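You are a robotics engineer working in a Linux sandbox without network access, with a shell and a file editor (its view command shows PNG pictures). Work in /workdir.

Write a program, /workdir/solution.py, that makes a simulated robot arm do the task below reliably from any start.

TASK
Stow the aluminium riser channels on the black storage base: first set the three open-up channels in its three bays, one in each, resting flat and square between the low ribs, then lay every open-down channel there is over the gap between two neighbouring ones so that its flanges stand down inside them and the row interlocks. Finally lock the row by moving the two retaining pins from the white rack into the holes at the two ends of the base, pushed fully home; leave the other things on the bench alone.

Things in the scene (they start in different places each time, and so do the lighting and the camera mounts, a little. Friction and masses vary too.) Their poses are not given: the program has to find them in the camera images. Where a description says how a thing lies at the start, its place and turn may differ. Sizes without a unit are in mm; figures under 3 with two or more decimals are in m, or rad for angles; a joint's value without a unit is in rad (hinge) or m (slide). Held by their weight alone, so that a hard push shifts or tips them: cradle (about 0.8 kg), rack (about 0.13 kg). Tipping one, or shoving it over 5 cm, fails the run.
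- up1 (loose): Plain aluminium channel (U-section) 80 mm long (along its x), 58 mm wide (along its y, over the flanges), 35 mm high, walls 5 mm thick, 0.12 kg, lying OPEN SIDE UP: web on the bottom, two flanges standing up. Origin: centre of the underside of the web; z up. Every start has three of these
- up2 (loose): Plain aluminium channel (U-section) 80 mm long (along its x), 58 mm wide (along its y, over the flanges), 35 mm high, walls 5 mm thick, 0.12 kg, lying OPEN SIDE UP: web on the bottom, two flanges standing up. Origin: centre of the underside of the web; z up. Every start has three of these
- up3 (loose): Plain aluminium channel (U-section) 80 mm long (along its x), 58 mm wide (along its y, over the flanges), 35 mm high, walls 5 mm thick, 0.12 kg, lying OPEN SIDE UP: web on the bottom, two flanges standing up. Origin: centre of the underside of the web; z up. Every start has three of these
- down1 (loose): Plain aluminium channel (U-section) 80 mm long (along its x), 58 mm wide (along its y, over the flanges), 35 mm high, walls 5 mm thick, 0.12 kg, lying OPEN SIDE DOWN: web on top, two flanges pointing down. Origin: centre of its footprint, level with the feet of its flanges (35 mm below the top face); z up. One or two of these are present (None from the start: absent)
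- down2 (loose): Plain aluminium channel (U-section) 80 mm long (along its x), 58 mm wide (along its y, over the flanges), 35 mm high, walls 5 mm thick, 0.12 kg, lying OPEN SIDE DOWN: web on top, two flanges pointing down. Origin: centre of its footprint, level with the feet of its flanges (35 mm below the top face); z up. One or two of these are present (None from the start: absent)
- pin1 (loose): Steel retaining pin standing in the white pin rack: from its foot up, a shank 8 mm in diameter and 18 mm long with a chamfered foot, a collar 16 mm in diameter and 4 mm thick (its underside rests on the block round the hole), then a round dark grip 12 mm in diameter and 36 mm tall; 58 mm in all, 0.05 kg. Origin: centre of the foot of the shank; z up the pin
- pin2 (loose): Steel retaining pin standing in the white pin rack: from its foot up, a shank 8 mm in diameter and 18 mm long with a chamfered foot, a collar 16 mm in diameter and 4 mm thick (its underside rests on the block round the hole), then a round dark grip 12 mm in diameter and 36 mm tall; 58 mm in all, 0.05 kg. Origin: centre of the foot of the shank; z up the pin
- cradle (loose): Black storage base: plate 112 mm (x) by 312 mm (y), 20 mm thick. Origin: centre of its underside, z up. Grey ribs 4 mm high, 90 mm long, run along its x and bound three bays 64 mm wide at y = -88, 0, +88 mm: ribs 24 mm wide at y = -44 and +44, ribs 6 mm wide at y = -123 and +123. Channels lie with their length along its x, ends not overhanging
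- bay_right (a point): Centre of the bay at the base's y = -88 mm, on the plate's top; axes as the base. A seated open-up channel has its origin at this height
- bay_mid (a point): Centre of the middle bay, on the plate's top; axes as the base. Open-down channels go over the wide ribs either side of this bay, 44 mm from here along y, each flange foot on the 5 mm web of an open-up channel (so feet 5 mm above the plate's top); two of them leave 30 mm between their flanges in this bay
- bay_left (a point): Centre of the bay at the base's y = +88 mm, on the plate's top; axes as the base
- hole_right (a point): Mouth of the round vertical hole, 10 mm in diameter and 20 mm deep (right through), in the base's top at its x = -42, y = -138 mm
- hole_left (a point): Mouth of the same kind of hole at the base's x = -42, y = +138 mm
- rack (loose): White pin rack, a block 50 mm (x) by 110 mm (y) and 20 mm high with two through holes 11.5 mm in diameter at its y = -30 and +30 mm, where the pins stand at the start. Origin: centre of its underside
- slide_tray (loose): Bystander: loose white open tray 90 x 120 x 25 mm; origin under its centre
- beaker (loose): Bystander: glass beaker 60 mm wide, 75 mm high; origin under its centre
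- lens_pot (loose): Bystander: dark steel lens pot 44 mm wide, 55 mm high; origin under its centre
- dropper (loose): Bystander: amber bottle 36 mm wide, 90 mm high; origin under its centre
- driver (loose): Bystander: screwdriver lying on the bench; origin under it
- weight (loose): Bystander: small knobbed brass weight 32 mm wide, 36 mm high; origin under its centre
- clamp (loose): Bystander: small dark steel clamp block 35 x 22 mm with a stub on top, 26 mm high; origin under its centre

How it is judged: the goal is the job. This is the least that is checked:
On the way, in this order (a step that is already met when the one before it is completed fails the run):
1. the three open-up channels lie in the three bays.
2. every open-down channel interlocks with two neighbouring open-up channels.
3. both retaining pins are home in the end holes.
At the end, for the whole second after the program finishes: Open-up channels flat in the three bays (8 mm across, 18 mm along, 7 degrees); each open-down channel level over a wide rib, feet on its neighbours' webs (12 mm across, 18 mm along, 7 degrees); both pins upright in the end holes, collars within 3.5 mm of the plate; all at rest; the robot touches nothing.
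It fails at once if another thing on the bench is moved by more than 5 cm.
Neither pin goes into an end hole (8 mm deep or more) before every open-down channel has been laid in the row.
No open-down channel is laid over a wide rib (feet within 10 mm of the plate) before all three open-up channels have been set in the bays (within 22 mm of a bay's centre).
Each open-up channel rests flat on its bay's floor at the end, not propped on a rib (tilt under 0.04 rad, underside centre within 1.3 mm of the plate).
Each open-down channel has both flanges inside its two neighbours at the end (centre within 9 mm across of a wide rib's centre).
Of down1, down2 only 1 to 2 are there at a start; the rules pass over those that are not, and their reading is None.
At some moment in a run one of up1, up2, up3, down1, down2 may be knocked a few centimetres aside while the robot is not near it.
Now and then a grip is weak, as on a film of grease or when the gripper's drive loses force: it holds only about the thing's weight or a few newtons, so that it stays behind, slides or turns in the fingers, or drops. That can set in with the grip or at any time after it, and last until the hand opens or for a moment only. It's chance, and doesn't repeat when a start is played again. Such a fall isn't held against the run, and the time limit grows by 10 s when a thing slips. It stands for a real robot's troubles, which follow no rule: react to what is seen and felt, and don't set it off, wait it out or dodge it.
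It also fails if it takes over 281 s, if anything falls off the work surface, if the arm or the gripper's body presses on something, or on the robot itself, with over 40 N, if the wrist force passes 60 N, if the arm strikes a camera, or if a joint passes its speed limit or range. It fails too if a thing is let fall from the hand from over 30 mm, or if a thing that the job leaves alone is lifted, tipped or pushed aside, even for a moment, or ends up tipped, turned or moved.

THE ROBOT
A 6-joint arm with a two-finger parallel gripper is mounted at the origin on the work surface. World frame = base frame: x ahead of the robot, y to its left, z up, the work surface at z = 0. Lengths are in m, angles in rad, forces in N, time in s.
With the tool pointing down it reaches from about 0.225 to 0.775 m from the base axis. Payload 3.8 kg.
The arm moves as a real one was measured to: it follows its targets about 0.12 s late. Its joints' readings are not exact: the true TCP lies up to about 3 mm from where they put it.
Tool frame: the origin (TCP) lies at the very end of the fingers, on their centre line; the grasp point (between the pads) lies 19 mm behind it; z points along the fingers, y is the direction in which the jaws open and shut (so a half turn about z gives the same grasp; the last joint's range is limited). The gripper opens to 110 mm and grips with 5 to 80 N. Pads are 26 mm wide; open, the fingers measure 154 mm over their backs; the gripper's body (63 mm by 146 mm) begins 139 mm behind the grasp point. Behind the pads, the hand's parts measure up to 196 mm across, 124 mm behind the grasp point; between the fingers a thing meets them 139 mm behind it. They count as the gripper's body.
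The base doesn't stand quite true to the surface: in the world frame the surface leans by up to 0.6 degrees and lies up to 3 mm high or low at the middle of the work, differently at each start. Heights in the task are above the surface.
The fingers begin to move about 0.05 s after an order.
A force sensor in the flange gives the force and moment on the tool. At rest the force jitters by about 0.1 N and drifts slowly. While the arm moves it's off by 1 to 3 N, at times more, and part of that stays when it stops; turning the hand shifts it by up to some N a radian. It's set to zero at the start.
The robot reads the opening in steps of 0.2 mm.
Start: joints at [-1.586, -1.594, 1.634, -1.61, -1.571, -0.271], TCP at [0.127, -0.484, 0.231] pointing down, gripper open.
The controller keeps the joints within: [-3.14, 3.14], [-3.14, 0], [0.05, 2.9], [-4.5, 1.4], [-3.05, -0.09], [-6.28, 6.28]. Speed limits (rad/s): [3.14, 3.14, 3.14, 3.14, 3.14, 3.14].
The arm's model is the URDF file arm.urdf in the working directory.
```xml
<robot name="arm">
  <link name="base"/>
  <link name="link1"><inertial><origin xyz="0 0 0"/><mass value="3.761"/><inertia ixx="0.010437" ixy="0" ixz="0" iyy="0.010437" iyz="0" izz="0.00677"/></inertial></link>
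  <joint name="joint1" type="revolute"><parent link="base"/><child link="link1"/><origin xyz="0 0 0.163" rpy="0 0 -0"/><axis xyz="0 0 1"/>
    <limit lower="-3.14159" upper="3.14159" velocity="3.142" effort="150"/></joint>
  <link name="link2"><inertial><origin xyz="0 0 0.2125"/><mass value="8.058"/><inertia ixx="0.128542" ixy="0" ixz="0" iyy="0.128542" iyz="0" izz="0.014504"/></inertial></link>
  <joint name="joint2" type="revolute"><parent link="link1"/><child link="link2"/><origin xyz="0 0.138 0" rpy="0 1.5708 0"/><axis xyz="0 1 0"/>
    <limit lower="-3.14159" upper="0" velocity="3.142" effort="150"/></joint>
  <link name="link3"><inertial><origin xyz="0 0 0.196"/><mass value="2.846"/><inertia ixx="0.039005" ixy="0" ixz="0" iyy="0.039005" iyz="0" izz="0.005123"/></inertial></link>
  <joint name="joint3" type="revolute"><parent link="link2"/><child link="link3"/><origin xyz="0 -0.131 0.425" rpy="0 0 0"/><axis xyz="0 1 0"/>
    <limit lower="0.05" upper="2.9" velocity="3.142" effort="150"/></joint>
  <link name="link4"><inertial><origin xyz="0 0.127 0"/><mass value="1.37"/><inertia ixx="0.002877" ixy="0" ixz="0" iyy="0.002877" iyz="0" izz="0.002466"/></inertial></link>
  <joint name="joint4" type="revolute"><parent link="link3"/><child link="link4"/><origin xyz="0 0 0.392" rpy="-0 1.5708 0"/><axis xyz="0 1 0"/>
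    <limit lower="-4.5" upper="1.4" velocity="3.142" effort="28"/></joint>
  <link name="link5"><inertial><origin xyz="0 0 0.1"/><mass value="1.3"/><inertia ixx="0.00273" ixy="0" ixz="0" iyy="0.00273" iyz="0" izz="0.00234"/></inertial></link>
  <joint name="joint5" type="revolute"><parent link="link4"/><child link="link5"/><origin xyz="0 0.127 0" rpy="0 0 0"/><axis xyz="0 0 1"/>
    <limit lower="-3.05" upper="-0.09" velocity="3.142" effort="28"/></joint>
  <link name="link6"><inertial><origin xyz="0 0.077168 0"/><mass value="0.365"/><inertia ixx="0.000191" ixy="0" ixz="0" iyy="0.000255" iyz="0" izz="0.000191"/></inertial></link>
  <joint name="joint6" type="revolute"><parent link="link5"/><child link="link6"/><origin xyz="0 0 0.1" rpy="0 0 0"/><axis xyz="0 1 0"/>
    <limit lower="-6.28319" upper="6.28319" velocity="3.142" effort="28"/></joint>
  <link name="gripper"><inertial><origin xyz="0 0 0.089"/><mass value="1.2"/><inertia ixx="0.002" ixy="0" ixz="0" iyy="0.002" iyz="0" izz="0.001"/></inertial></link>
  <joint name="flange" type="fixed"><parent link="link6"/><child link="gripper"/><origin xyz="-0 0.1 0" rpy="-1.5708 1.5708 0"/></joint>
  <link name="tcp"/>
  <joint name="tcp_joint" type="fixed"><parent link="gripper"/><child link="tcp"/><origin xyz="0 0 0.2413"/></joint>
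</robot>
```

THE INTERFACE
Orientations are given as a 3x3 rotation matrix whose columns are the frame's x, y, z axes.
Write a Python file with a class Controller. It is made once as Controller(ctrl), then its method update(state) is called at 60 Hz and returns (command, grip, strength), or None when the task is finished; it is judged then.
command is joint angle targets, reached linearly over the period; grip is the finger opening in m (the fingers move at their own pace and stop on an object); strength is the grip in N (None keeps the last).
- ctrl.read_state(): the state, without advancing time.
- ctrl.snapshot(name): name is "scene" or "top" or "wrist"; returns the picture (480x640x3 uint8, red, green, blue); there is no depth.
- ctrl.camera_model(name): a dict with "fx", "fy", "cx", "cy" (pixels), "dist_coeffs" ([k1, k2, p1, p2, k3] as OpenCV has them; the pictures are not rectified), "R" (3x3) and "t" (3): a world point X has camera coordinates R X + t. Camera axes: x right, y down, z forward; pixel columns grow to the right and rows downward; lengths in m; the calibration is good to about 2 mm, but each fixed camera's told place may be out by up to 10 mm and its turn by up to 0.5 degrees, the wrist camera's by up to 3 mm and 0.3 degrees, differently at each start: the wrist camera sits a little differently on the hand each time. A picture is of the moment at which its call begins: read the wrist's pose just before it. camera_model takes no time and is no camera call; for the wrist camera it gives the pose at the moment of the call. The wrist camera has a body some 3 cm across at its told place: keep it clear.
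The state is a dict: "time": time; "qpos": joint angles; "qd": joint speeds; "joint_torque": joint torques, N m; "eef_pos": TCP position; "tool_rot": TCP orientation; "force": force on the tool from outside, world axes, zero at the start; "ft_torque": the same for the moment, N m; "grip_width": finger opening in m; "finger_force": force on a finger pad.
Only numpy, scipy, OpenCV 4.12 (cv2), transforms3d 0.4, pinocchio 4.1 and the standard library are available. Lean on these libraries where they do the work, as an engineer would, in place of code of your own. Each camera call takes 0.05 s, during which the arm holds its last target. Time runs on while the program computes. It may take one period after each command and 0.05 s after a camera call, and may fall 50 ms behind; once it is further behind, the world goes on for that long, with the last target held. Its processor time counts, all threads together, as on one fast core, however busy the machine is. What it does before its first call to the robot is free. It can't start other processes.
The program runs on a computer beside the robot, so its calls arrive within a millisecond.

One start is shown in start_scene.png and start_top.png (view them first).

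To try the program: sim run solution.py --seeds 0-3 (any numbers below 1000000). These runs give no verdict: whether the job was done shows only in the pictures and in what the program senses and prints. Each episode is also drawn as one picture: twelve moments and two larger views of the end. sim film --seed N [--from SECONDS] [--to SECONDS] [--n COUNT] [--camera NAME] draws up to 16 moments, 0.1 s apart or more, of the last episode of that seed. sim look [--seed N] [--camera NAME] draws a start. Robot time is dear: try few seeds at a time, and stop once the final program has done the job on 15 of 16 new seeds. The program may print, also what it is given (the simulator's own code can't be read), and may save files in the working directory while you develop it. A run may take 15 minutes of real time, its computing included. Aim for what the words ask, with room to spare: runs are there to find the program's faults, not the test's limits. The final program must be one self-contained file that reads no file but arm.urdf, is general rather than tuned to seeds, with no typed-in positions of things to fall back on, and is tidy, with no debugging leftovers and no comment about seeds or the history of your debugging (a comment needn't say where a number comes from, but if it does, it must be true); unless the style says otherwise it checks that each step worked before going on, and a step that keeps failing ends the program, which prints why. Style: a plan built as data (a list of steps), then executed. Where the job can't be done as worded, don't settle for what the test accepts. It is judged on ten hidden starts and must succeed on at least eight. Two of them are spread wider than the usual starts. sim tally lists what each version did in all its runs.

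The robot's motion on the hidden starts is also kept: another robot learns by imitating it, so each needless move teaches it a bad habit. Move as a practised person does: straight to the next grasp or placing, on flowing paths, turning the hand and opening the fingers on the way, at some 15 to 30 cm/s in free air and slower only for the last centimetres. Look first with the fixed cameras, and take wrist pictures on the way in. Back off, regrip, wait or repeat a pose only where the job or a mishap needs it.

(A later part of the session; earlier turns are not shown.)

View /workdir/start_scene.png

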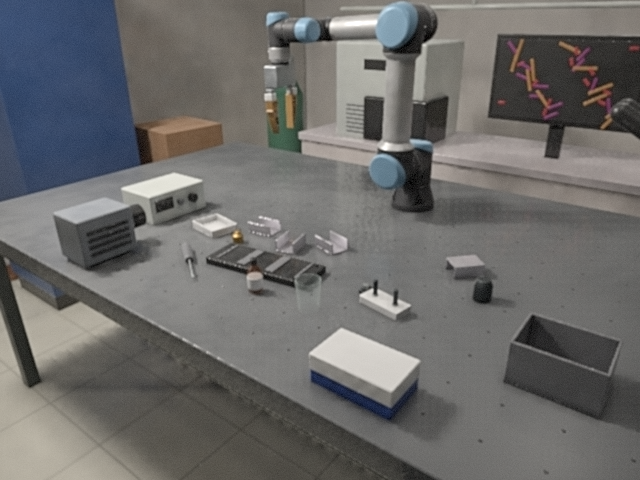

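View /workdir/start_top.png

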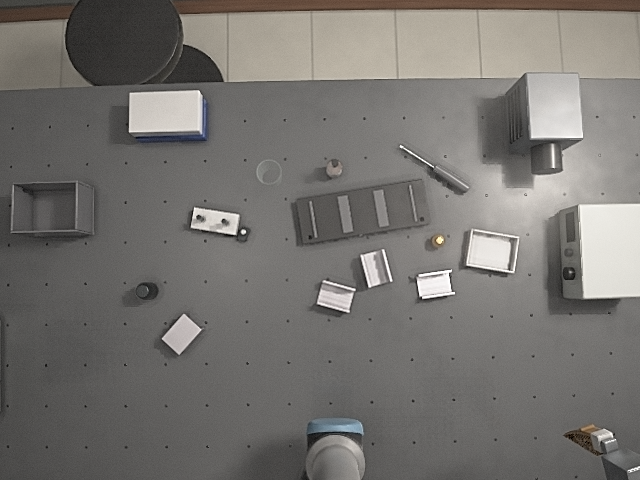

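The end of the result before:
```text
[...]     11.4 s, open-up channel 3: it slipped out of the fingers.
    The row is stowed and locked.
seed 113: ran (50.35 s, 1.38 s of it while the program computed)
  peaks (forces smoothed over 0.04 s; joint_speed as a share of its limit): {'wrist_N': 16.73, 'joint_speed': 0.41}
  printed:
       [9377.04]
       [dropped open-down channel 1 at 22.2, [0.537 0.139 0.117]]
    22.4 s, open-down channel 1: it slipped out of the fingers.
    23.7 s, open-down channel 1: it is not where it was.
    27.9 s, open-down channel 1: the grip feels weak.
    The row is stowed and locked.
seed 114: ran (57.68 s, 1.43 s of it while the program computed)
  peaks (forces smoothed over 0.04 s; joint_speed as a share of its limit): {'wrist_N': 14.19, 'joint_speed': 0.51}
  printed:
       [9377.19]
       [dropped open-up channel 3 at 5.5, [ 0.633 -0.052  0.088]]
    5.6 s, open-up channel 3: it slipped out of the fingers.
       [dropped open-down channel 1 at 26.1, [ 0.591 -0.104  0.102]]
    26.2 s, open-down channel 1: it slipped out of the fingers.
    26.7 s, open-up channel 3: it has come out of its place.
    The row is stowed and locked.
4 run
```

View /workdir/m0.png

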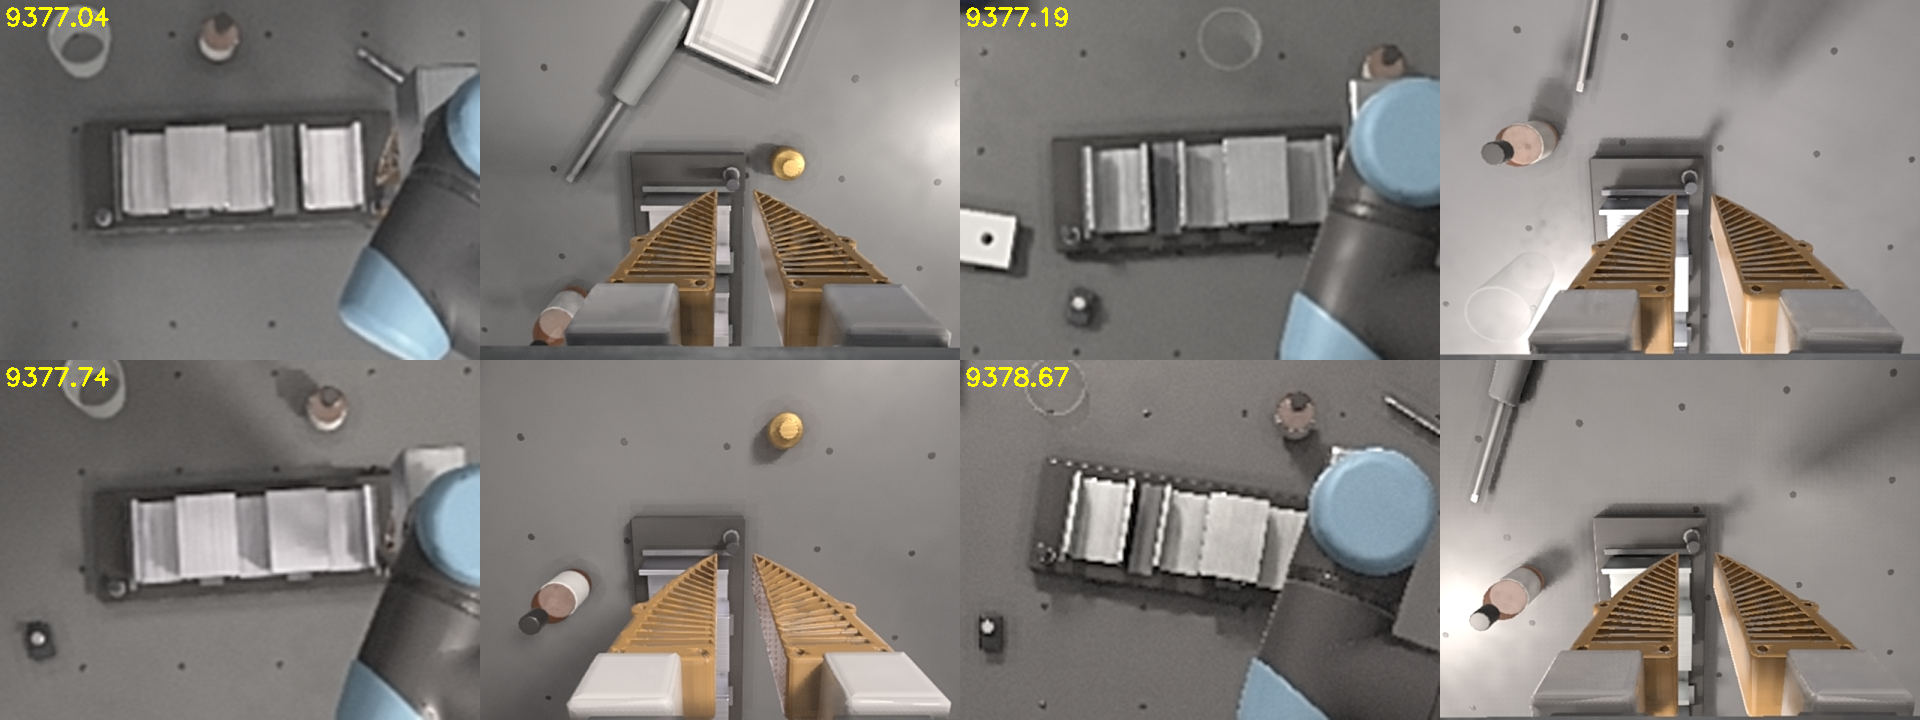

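```bash
cd /workdir && md5sum solution.py && sim run solution.py --seeds 2000-2007 2>&1 | cut -c1-200
```

```text
21f7045baf5259a59e0300aed03687f0  solution.py
seed 2000: ran (41.49 s, 1.04 s of it while the program computed)
  peaks (forces smoothed over 0.04 s; joint_speed as a share of its limit): {'wrist_N': 14.5, 'joint_speed': 0.28}
  printed:
    The row is stowed and locked.
seed 2001: ran (51.16 s, 0.68 s of it while the program computed)
  peaks (forces smoothed over 0.04 s; joint_speed as a share of its limit): {'wrist_N': 18.51, 'joint_speed': 0.48}
  printed:
    28.6 s, open-down channel 2: the grip feels weak.
    The row is stowed and locked.
seed 2002: ran (39.45 s, 0.52 s of it while the program computed)
  peaks (forces smoothed over 0.04 s; joint_speed as a share of its limit): {'wrist_N': 13.8, 'joint_speed': 0.35}
  printed:
    27.4 s, pin 2: the grip feels weak.
    The row is stowed and locked.
seed 2003: ran (42.23 s, 0.54 s of it while the program computed)
  peaks (forces smoothed over 0.04 s; joint_speed as a share of its limit): {'wrist_N': 17.69, 'joint_speed': 0.48}
  printed:
    The row is stowed and locked.
seed 2004: ran (43.03 s, 1.0 s of it while the program computed)
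  peaks (forces smoothed over 0.04 s; joint_speed as a share of its limit): {'wrist_N': 17.79, 'joint_speed': 0.39}
  printed:
    The row is stowed and locked.
seed 2005: ran (70.5 s, 1.03 s of it while the program computed)
  peaks (forces smoothed over 0.04 s; joint_speed as a share of its limit): {'wrist_N': 18.14, 'joint_speed': 0.47}
  printed:
    26.9 s, open-up channel 3: it has come out of its place.
    26.9 s, open-down channel 1: it must wait until the row is put right.
    42.9 s, open-down channel 2: the grip feels weak.
    The row is stowed and locked.
seed 2006: ran (47.75 s, 1.08 s of it while the program computed)
  peaks (forces smoothed over 0.04 s; joint_speed as a share of its limit): {'wrist_N': 14.17, 'joint_speed': 0.46}
  printed:
    The row is stowed and locked.
seed 2007: ran (47.39 s, 1.26 s of it while the program computed)
  peaks (forces smoothed over 0.04 s; joint_speed as a share of its limit): {'wrist_N': 16.48, 'joint_speed': 0.52}
  printed:
    The row is stowed and locked.
seed 2000 drawn, picture: /workdir/pics/film_103_2000.png
seed 2001 drawn, picture: /workdir/pics/film_103_2001.png
seed 2002 drawn, picture: /workdir/pics/film_103_2002.png
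seed 2003 drawn, picture: /workdir/pics/film_103_2003.png
seed 2004 drawn, picture: /workdir/pics/film_103_2004.png
seed 2005 drawn, picture: /workdir/pics/film_103_2005.png
seed 2006 drawn, picture: /workdir/pics/film_103_2006.png
seed 2007 drawn, picture: /workdir/pics/film_103_2007.png
8 run
```

View /workdir/pics/film_103_2005.png

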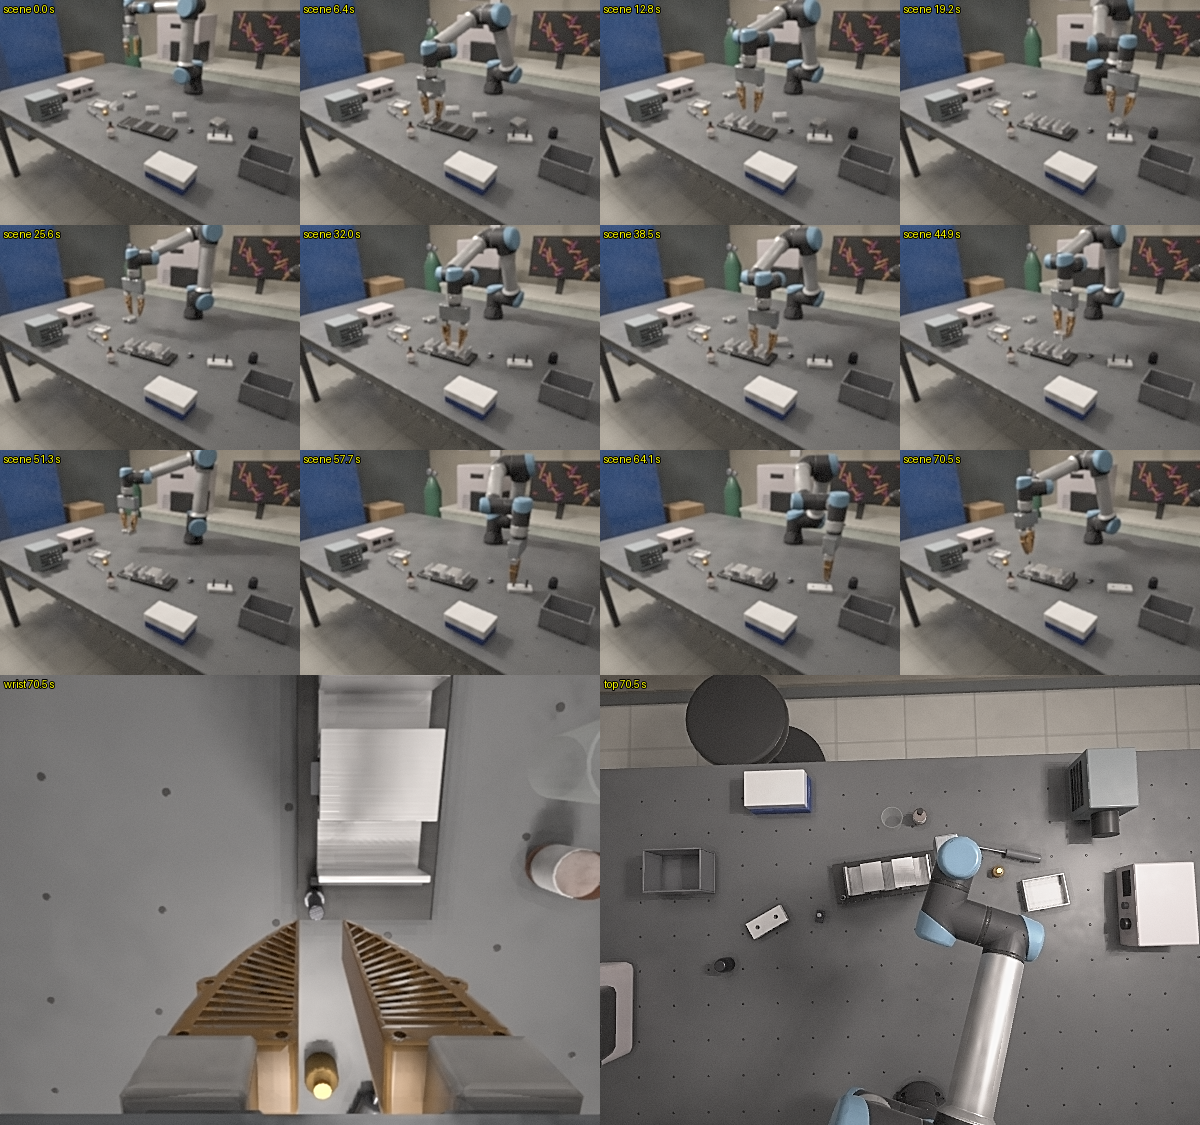

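```bash
cd /workdir && sim run solution.py --seeds 2008-2015 2>&1 | cut -c1-200 | grep -v drawn; cat > fe.py <<'E'
import cv2,glob,numpy as np
for k,name in enumerate(('m0.png','m1.png')):
    ims=[]
    for s in range(2000+8*k,2008+8*k):
        im=cv2.imread(sorted(glob.glob(f'pics/film_*_{s}.png'))[-1])[675:]
        ims.append(cv2.putText(np.hstack([im[:,130:470],im[:,600:]]),str(s),(5,45),0,1,(0,255,255),2))
    cv2.imwrite(name,np.vstack([np.hstack(ims[i:i+2]) for i in range(0,8,2)]))
E
python fe.py; sim tally | tail -8
```

View /workdir/m0.png

View /workdir/m1.png

```text
seed 2008: ran (52.37 s, 1.0 s of it while the program computed)
  peaks (forces smoothed over 0.04 s; joint_speed as a share of its limit): {'wrist_N': 15.55, 'joint_speed': 0.53}
  printed:
    46.2 s, pin 1: it stopped short of home.
    The row is stowed and locked.
seed 2009: ran (40.54 s, 0.78 s of it while the program computed)
  peaks (forces smoothed over 0.04 s; joint_speed as a share of its limit): {'wrist_N': 16.93, 'joint_speed': 0.58}
  printed:
    4.2 s, open-up channel 1: the grip feels weak.
    The row is stowed and locked.
seed 2010: ran (68.18 s, 1.07 s of it while the program computed)
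  peaks (forces smoothed over 0.04 s; joint_speed as a share of its limit): {'wrist_N': 17.2, 'joint_speed': 0.47}
  printed:
    19.0 s, open-up channel 1: it has come out of its place.
    31.3 s, open-up channel 3: it has come out of its place.
    31.3 s, pin 2: it must wait until the row is put right.
    The row is stowed and locked.
seed 2011: ran (53.45 s, 1.12 s of it while the program computed)
  peaks (forces smoothed over 0.04 s; joint_speed as a share of its limit): {'wrist_N': 16.25, 'joint_speed': 0.57}
  printed:
    15.7 s, open-up channel 3: the grip feels weak.
    44.8 s, open-down channel 1: it has come out of its place.
    48.9 s, open-down channel 1: the grip feels weak.
    The row is stowed and locked.
seed 2012: ran (39.4 s, 0.83 s of it while the program computed)
  peaks (forces smoothed over 0.04 s; joint_speed as a share of its limit): {'wrist_N': 14.26, 'joint_speed': 0.29}
  printed:
    The row is stowed and locked.
seed 2013: ran (47.47 s, 1.07 s of it while the program computed)
  peaks (forces smoothed over 0.04 s; joint_speed as a share of its limit): {'wrist_N': 14.43, 'joint_speed': 0.33}
  printed:
    The row is stowed and locked.
seed 2014: ran (44.73 s, 0.58 s of it while the program computed)
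  peaks (forces smoothed over 0.04 s; joint_speed as a share of its limit): {'wrist_N': 14.33, 'joint_speed': 0.54}
  printed:
    The row is stowed and locked.
seed 2015: ran (39.88 s, 0.62 s of it while the program computed)
  peaks (forces smoothed over 0.04 s; joint_speed as a share of its limit): {'wrist_N': 13.54, 'joint_speed': 0.44}
  printed:
    The row is stowed and locked.
8 run
version 8, dev.py: 4 runs, on seeds 7,10-11,14; peak wrist force 20 N, highest fall 0 mm, largest shift of a thing to be left alone 0 mm
version 9, dev.py: 4 runs, on seeds 15-18; peak wrist force 27 N, highest fall 77 mm, largest shift of a thing to be left alone 0 mm
version 10, dev.py: 4 runs, on seeds 16-19; peak wrist force 16 N, highest fall 83 mm, largest shift of a thing to be left alone 0 mm
version 11, dev.py: 4 runs, on seeds 17-20; peak wrist force 26 N, highest fall 82 mm, largest shift of a thing to be left alone 0 mm
version 12, dev.py: 4 runs, on seeds 100-103; peak wrist force 18 N, highest fall 0 mm, largest shift of a thing to be left alone 0 mm
version 13, dev.py: 8 runs, on seeds 101,104-110; peak wrist force 19 N, highest fall 0 mm, largest shift of a thing to be left alone 0 mm
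version 14, dev.py: 4 runs, on seeds 111-114; peak wrist force 24 N, highest fall 85 mm, largest shift of a thing to be left alone 0 mm
version 15, solution.py as it stands: 16 runs, on seeds 2000-2015; peak wrist force 18 N, highest fall 0 mm, largest shift of a thing to be left alone 0 mm
```

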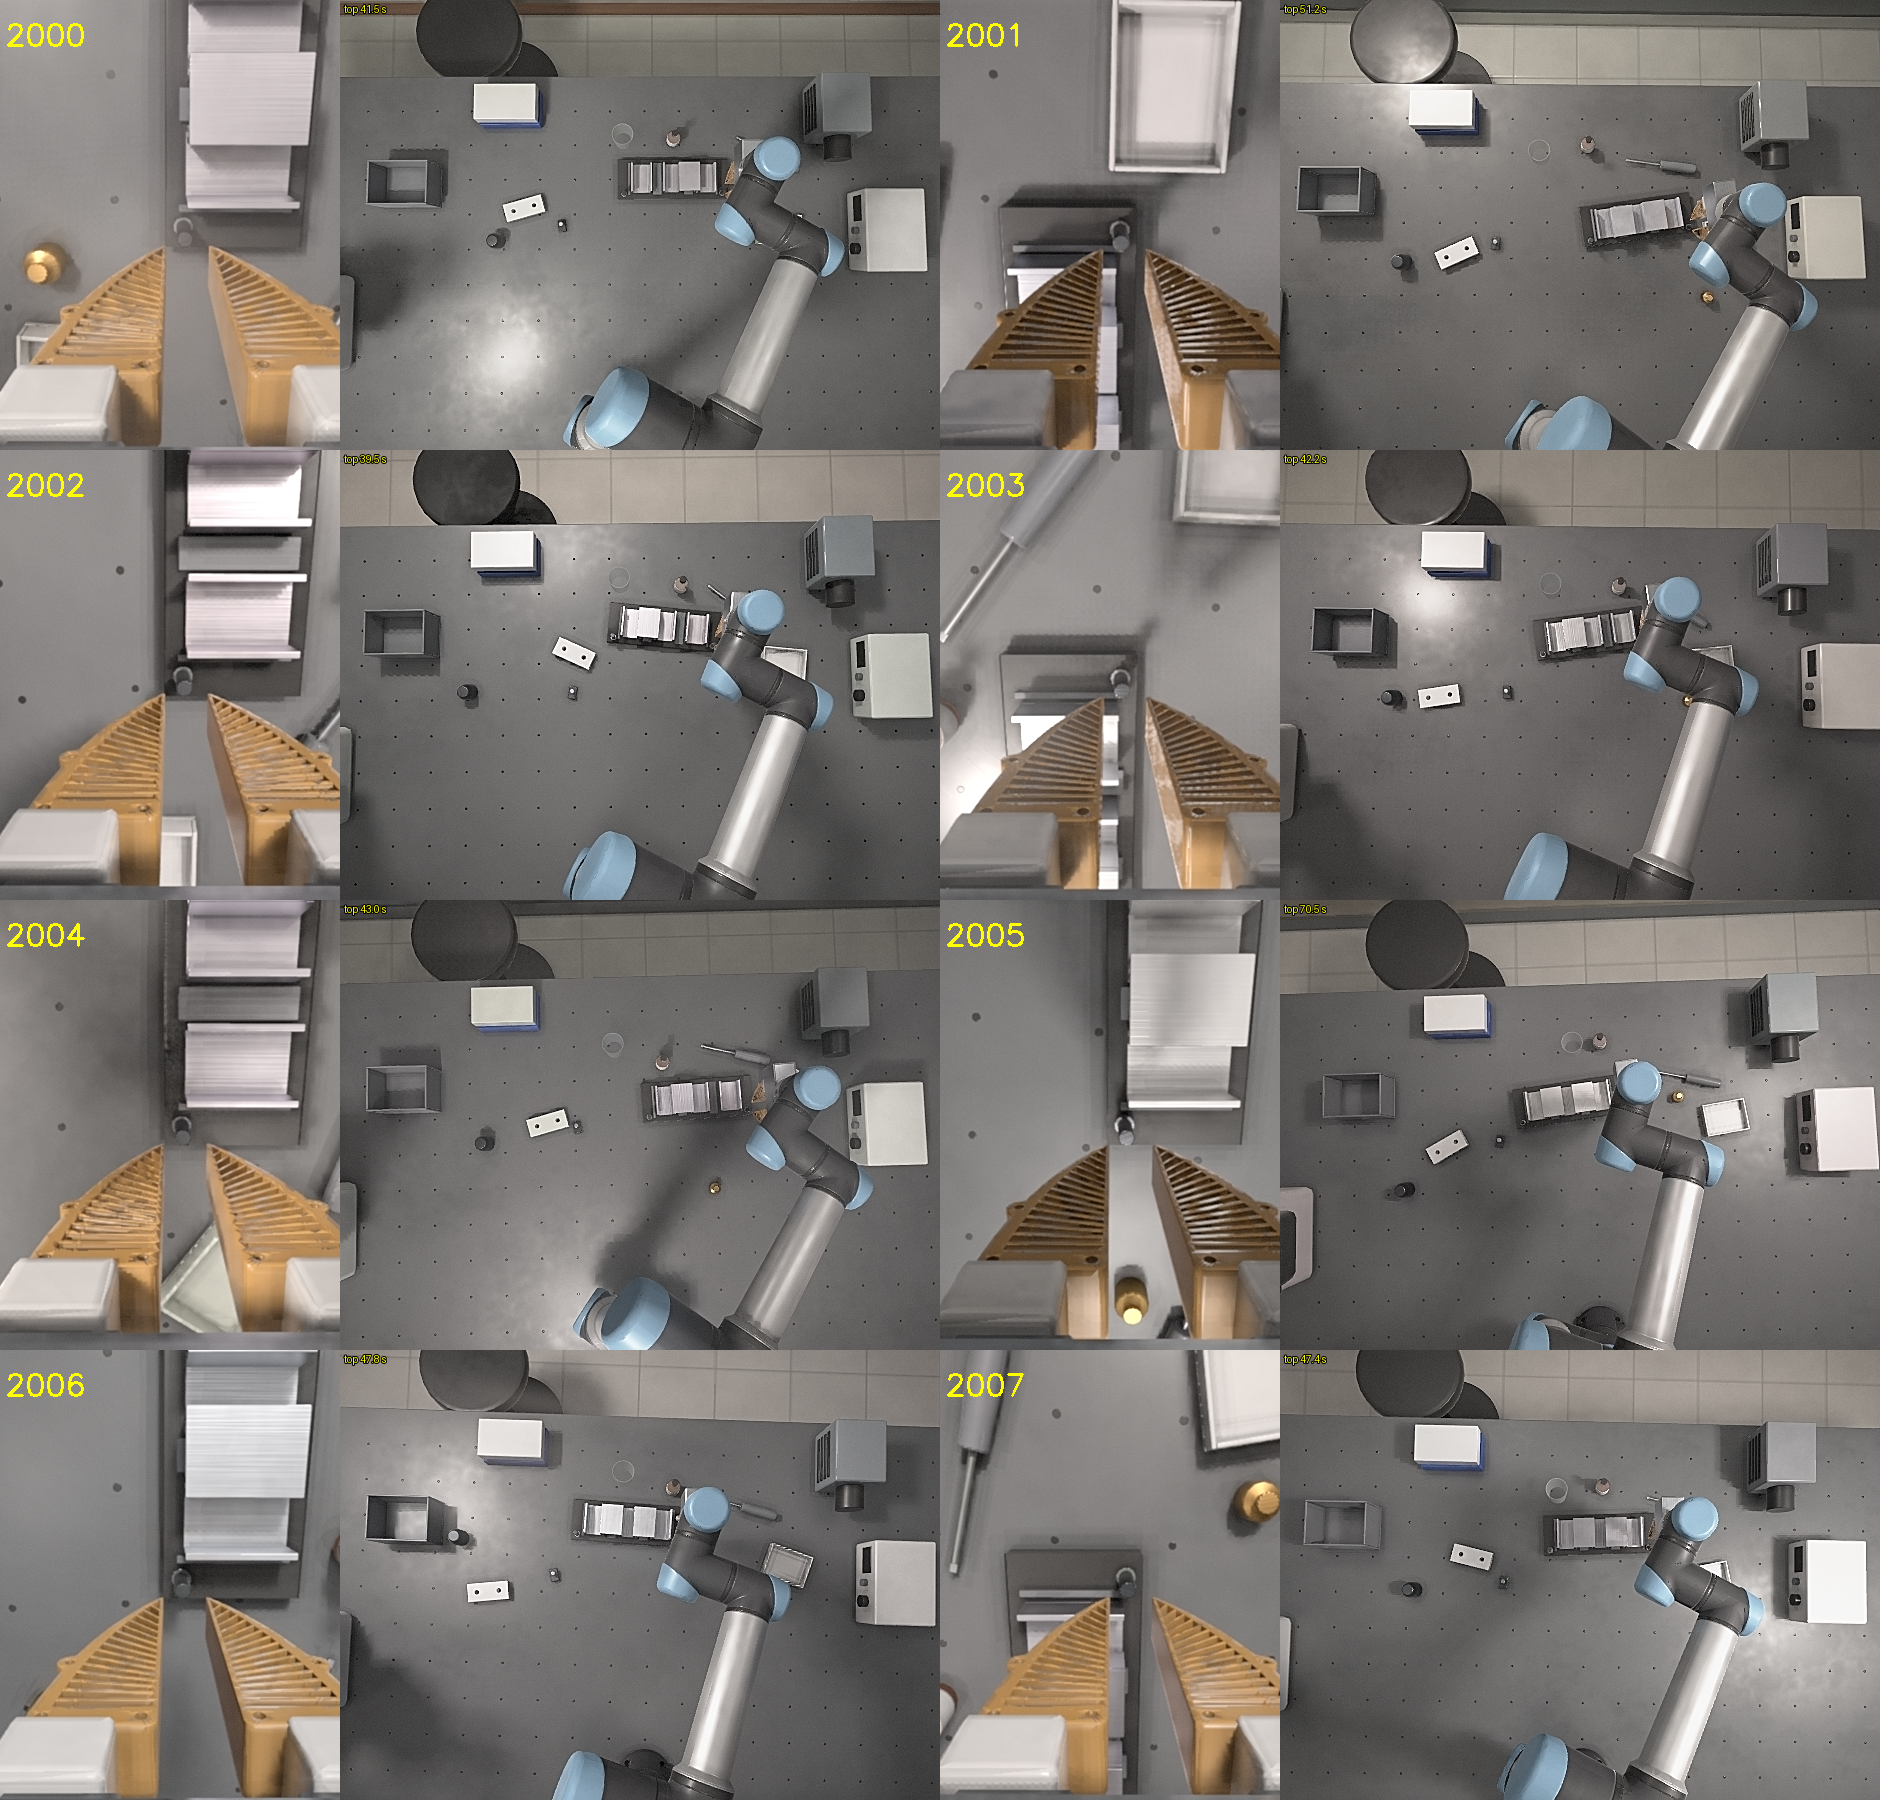

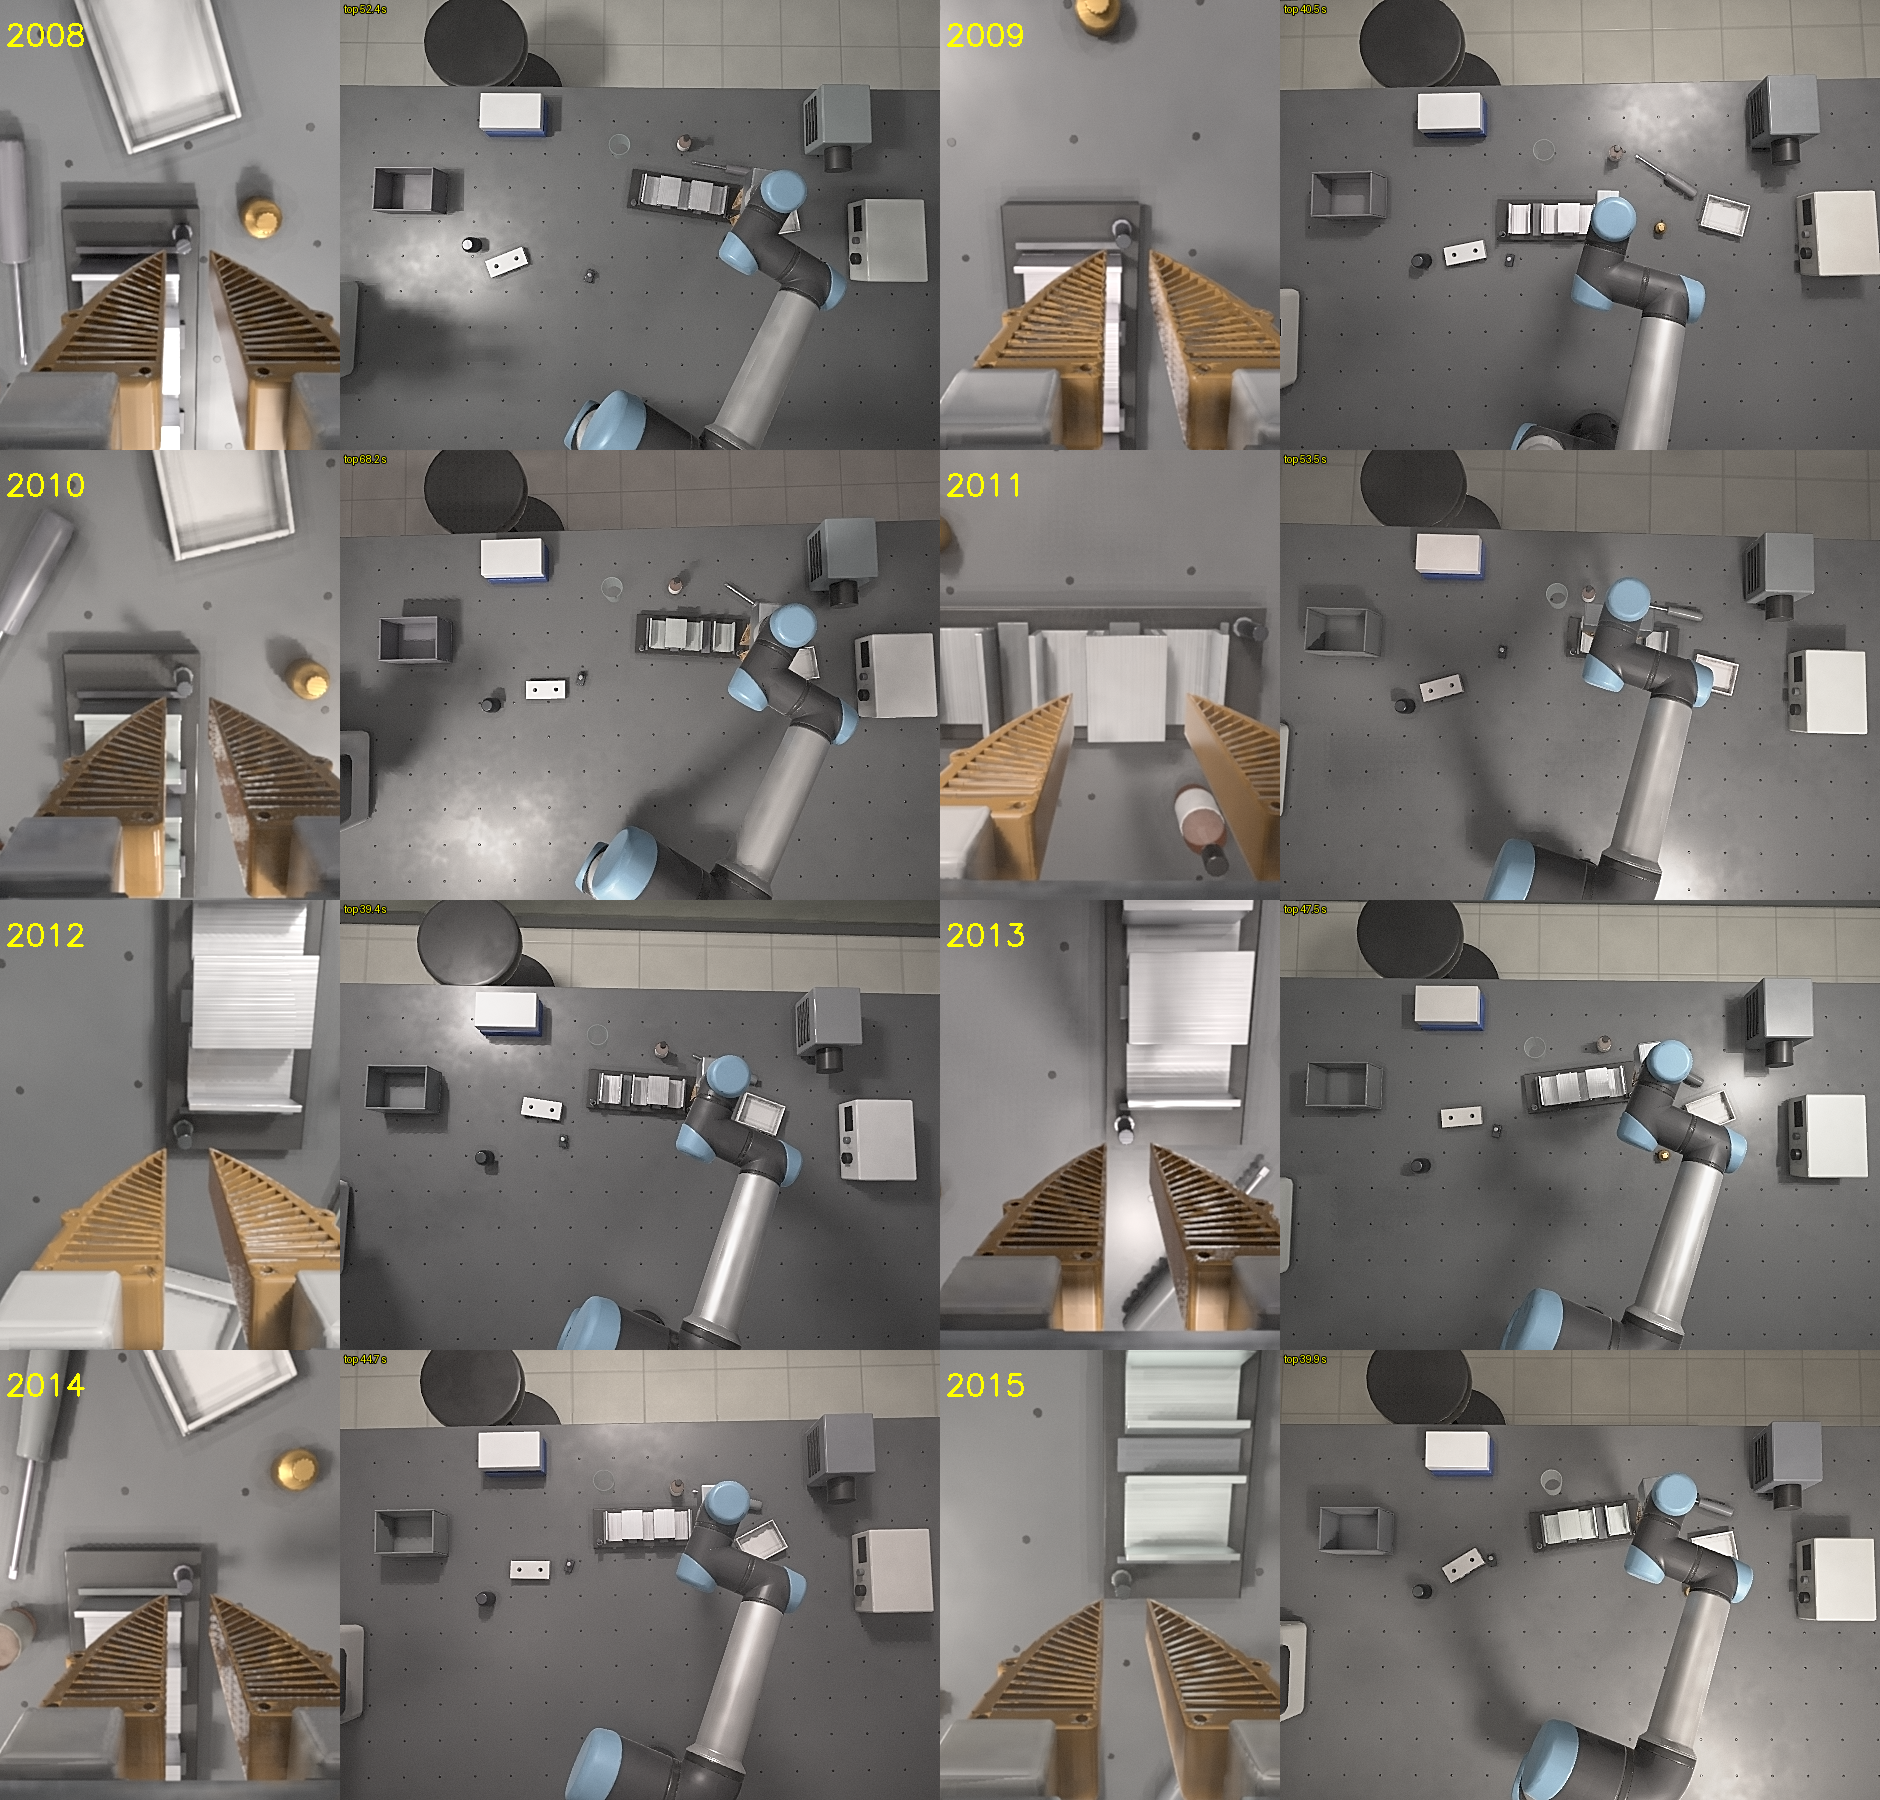

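```bash
cd /workdir && sim film --seed 2010 --from 15 --to 33 --n 16 --camera wrist; md5sum solution.py; grep -n -i -E "seed|debug|todo" solution.py
```

```text
picture: /workdir/pics/part_3_2010.png
21f7045baf5259a59e0300aed03687f0  solution.py
```

View /workdir/pics/part_3_2010.png

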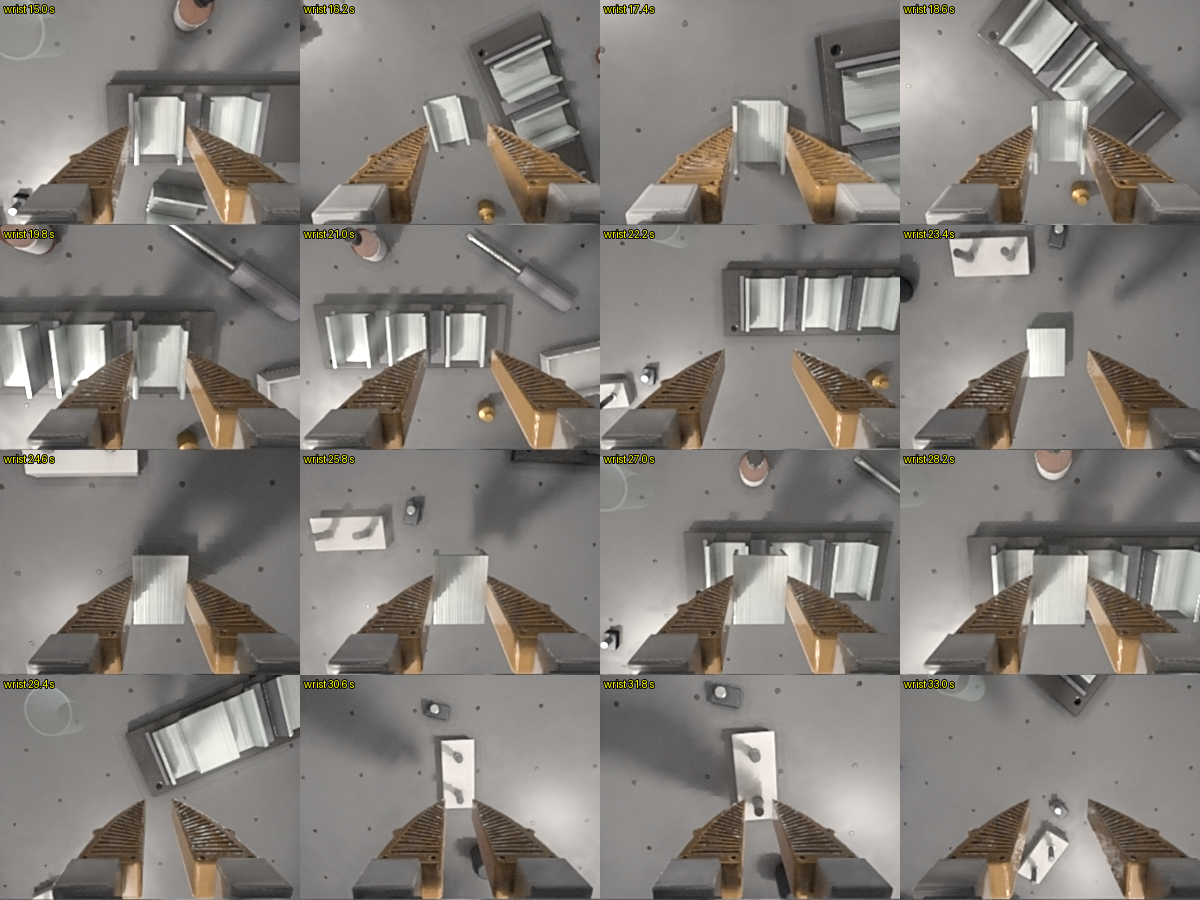

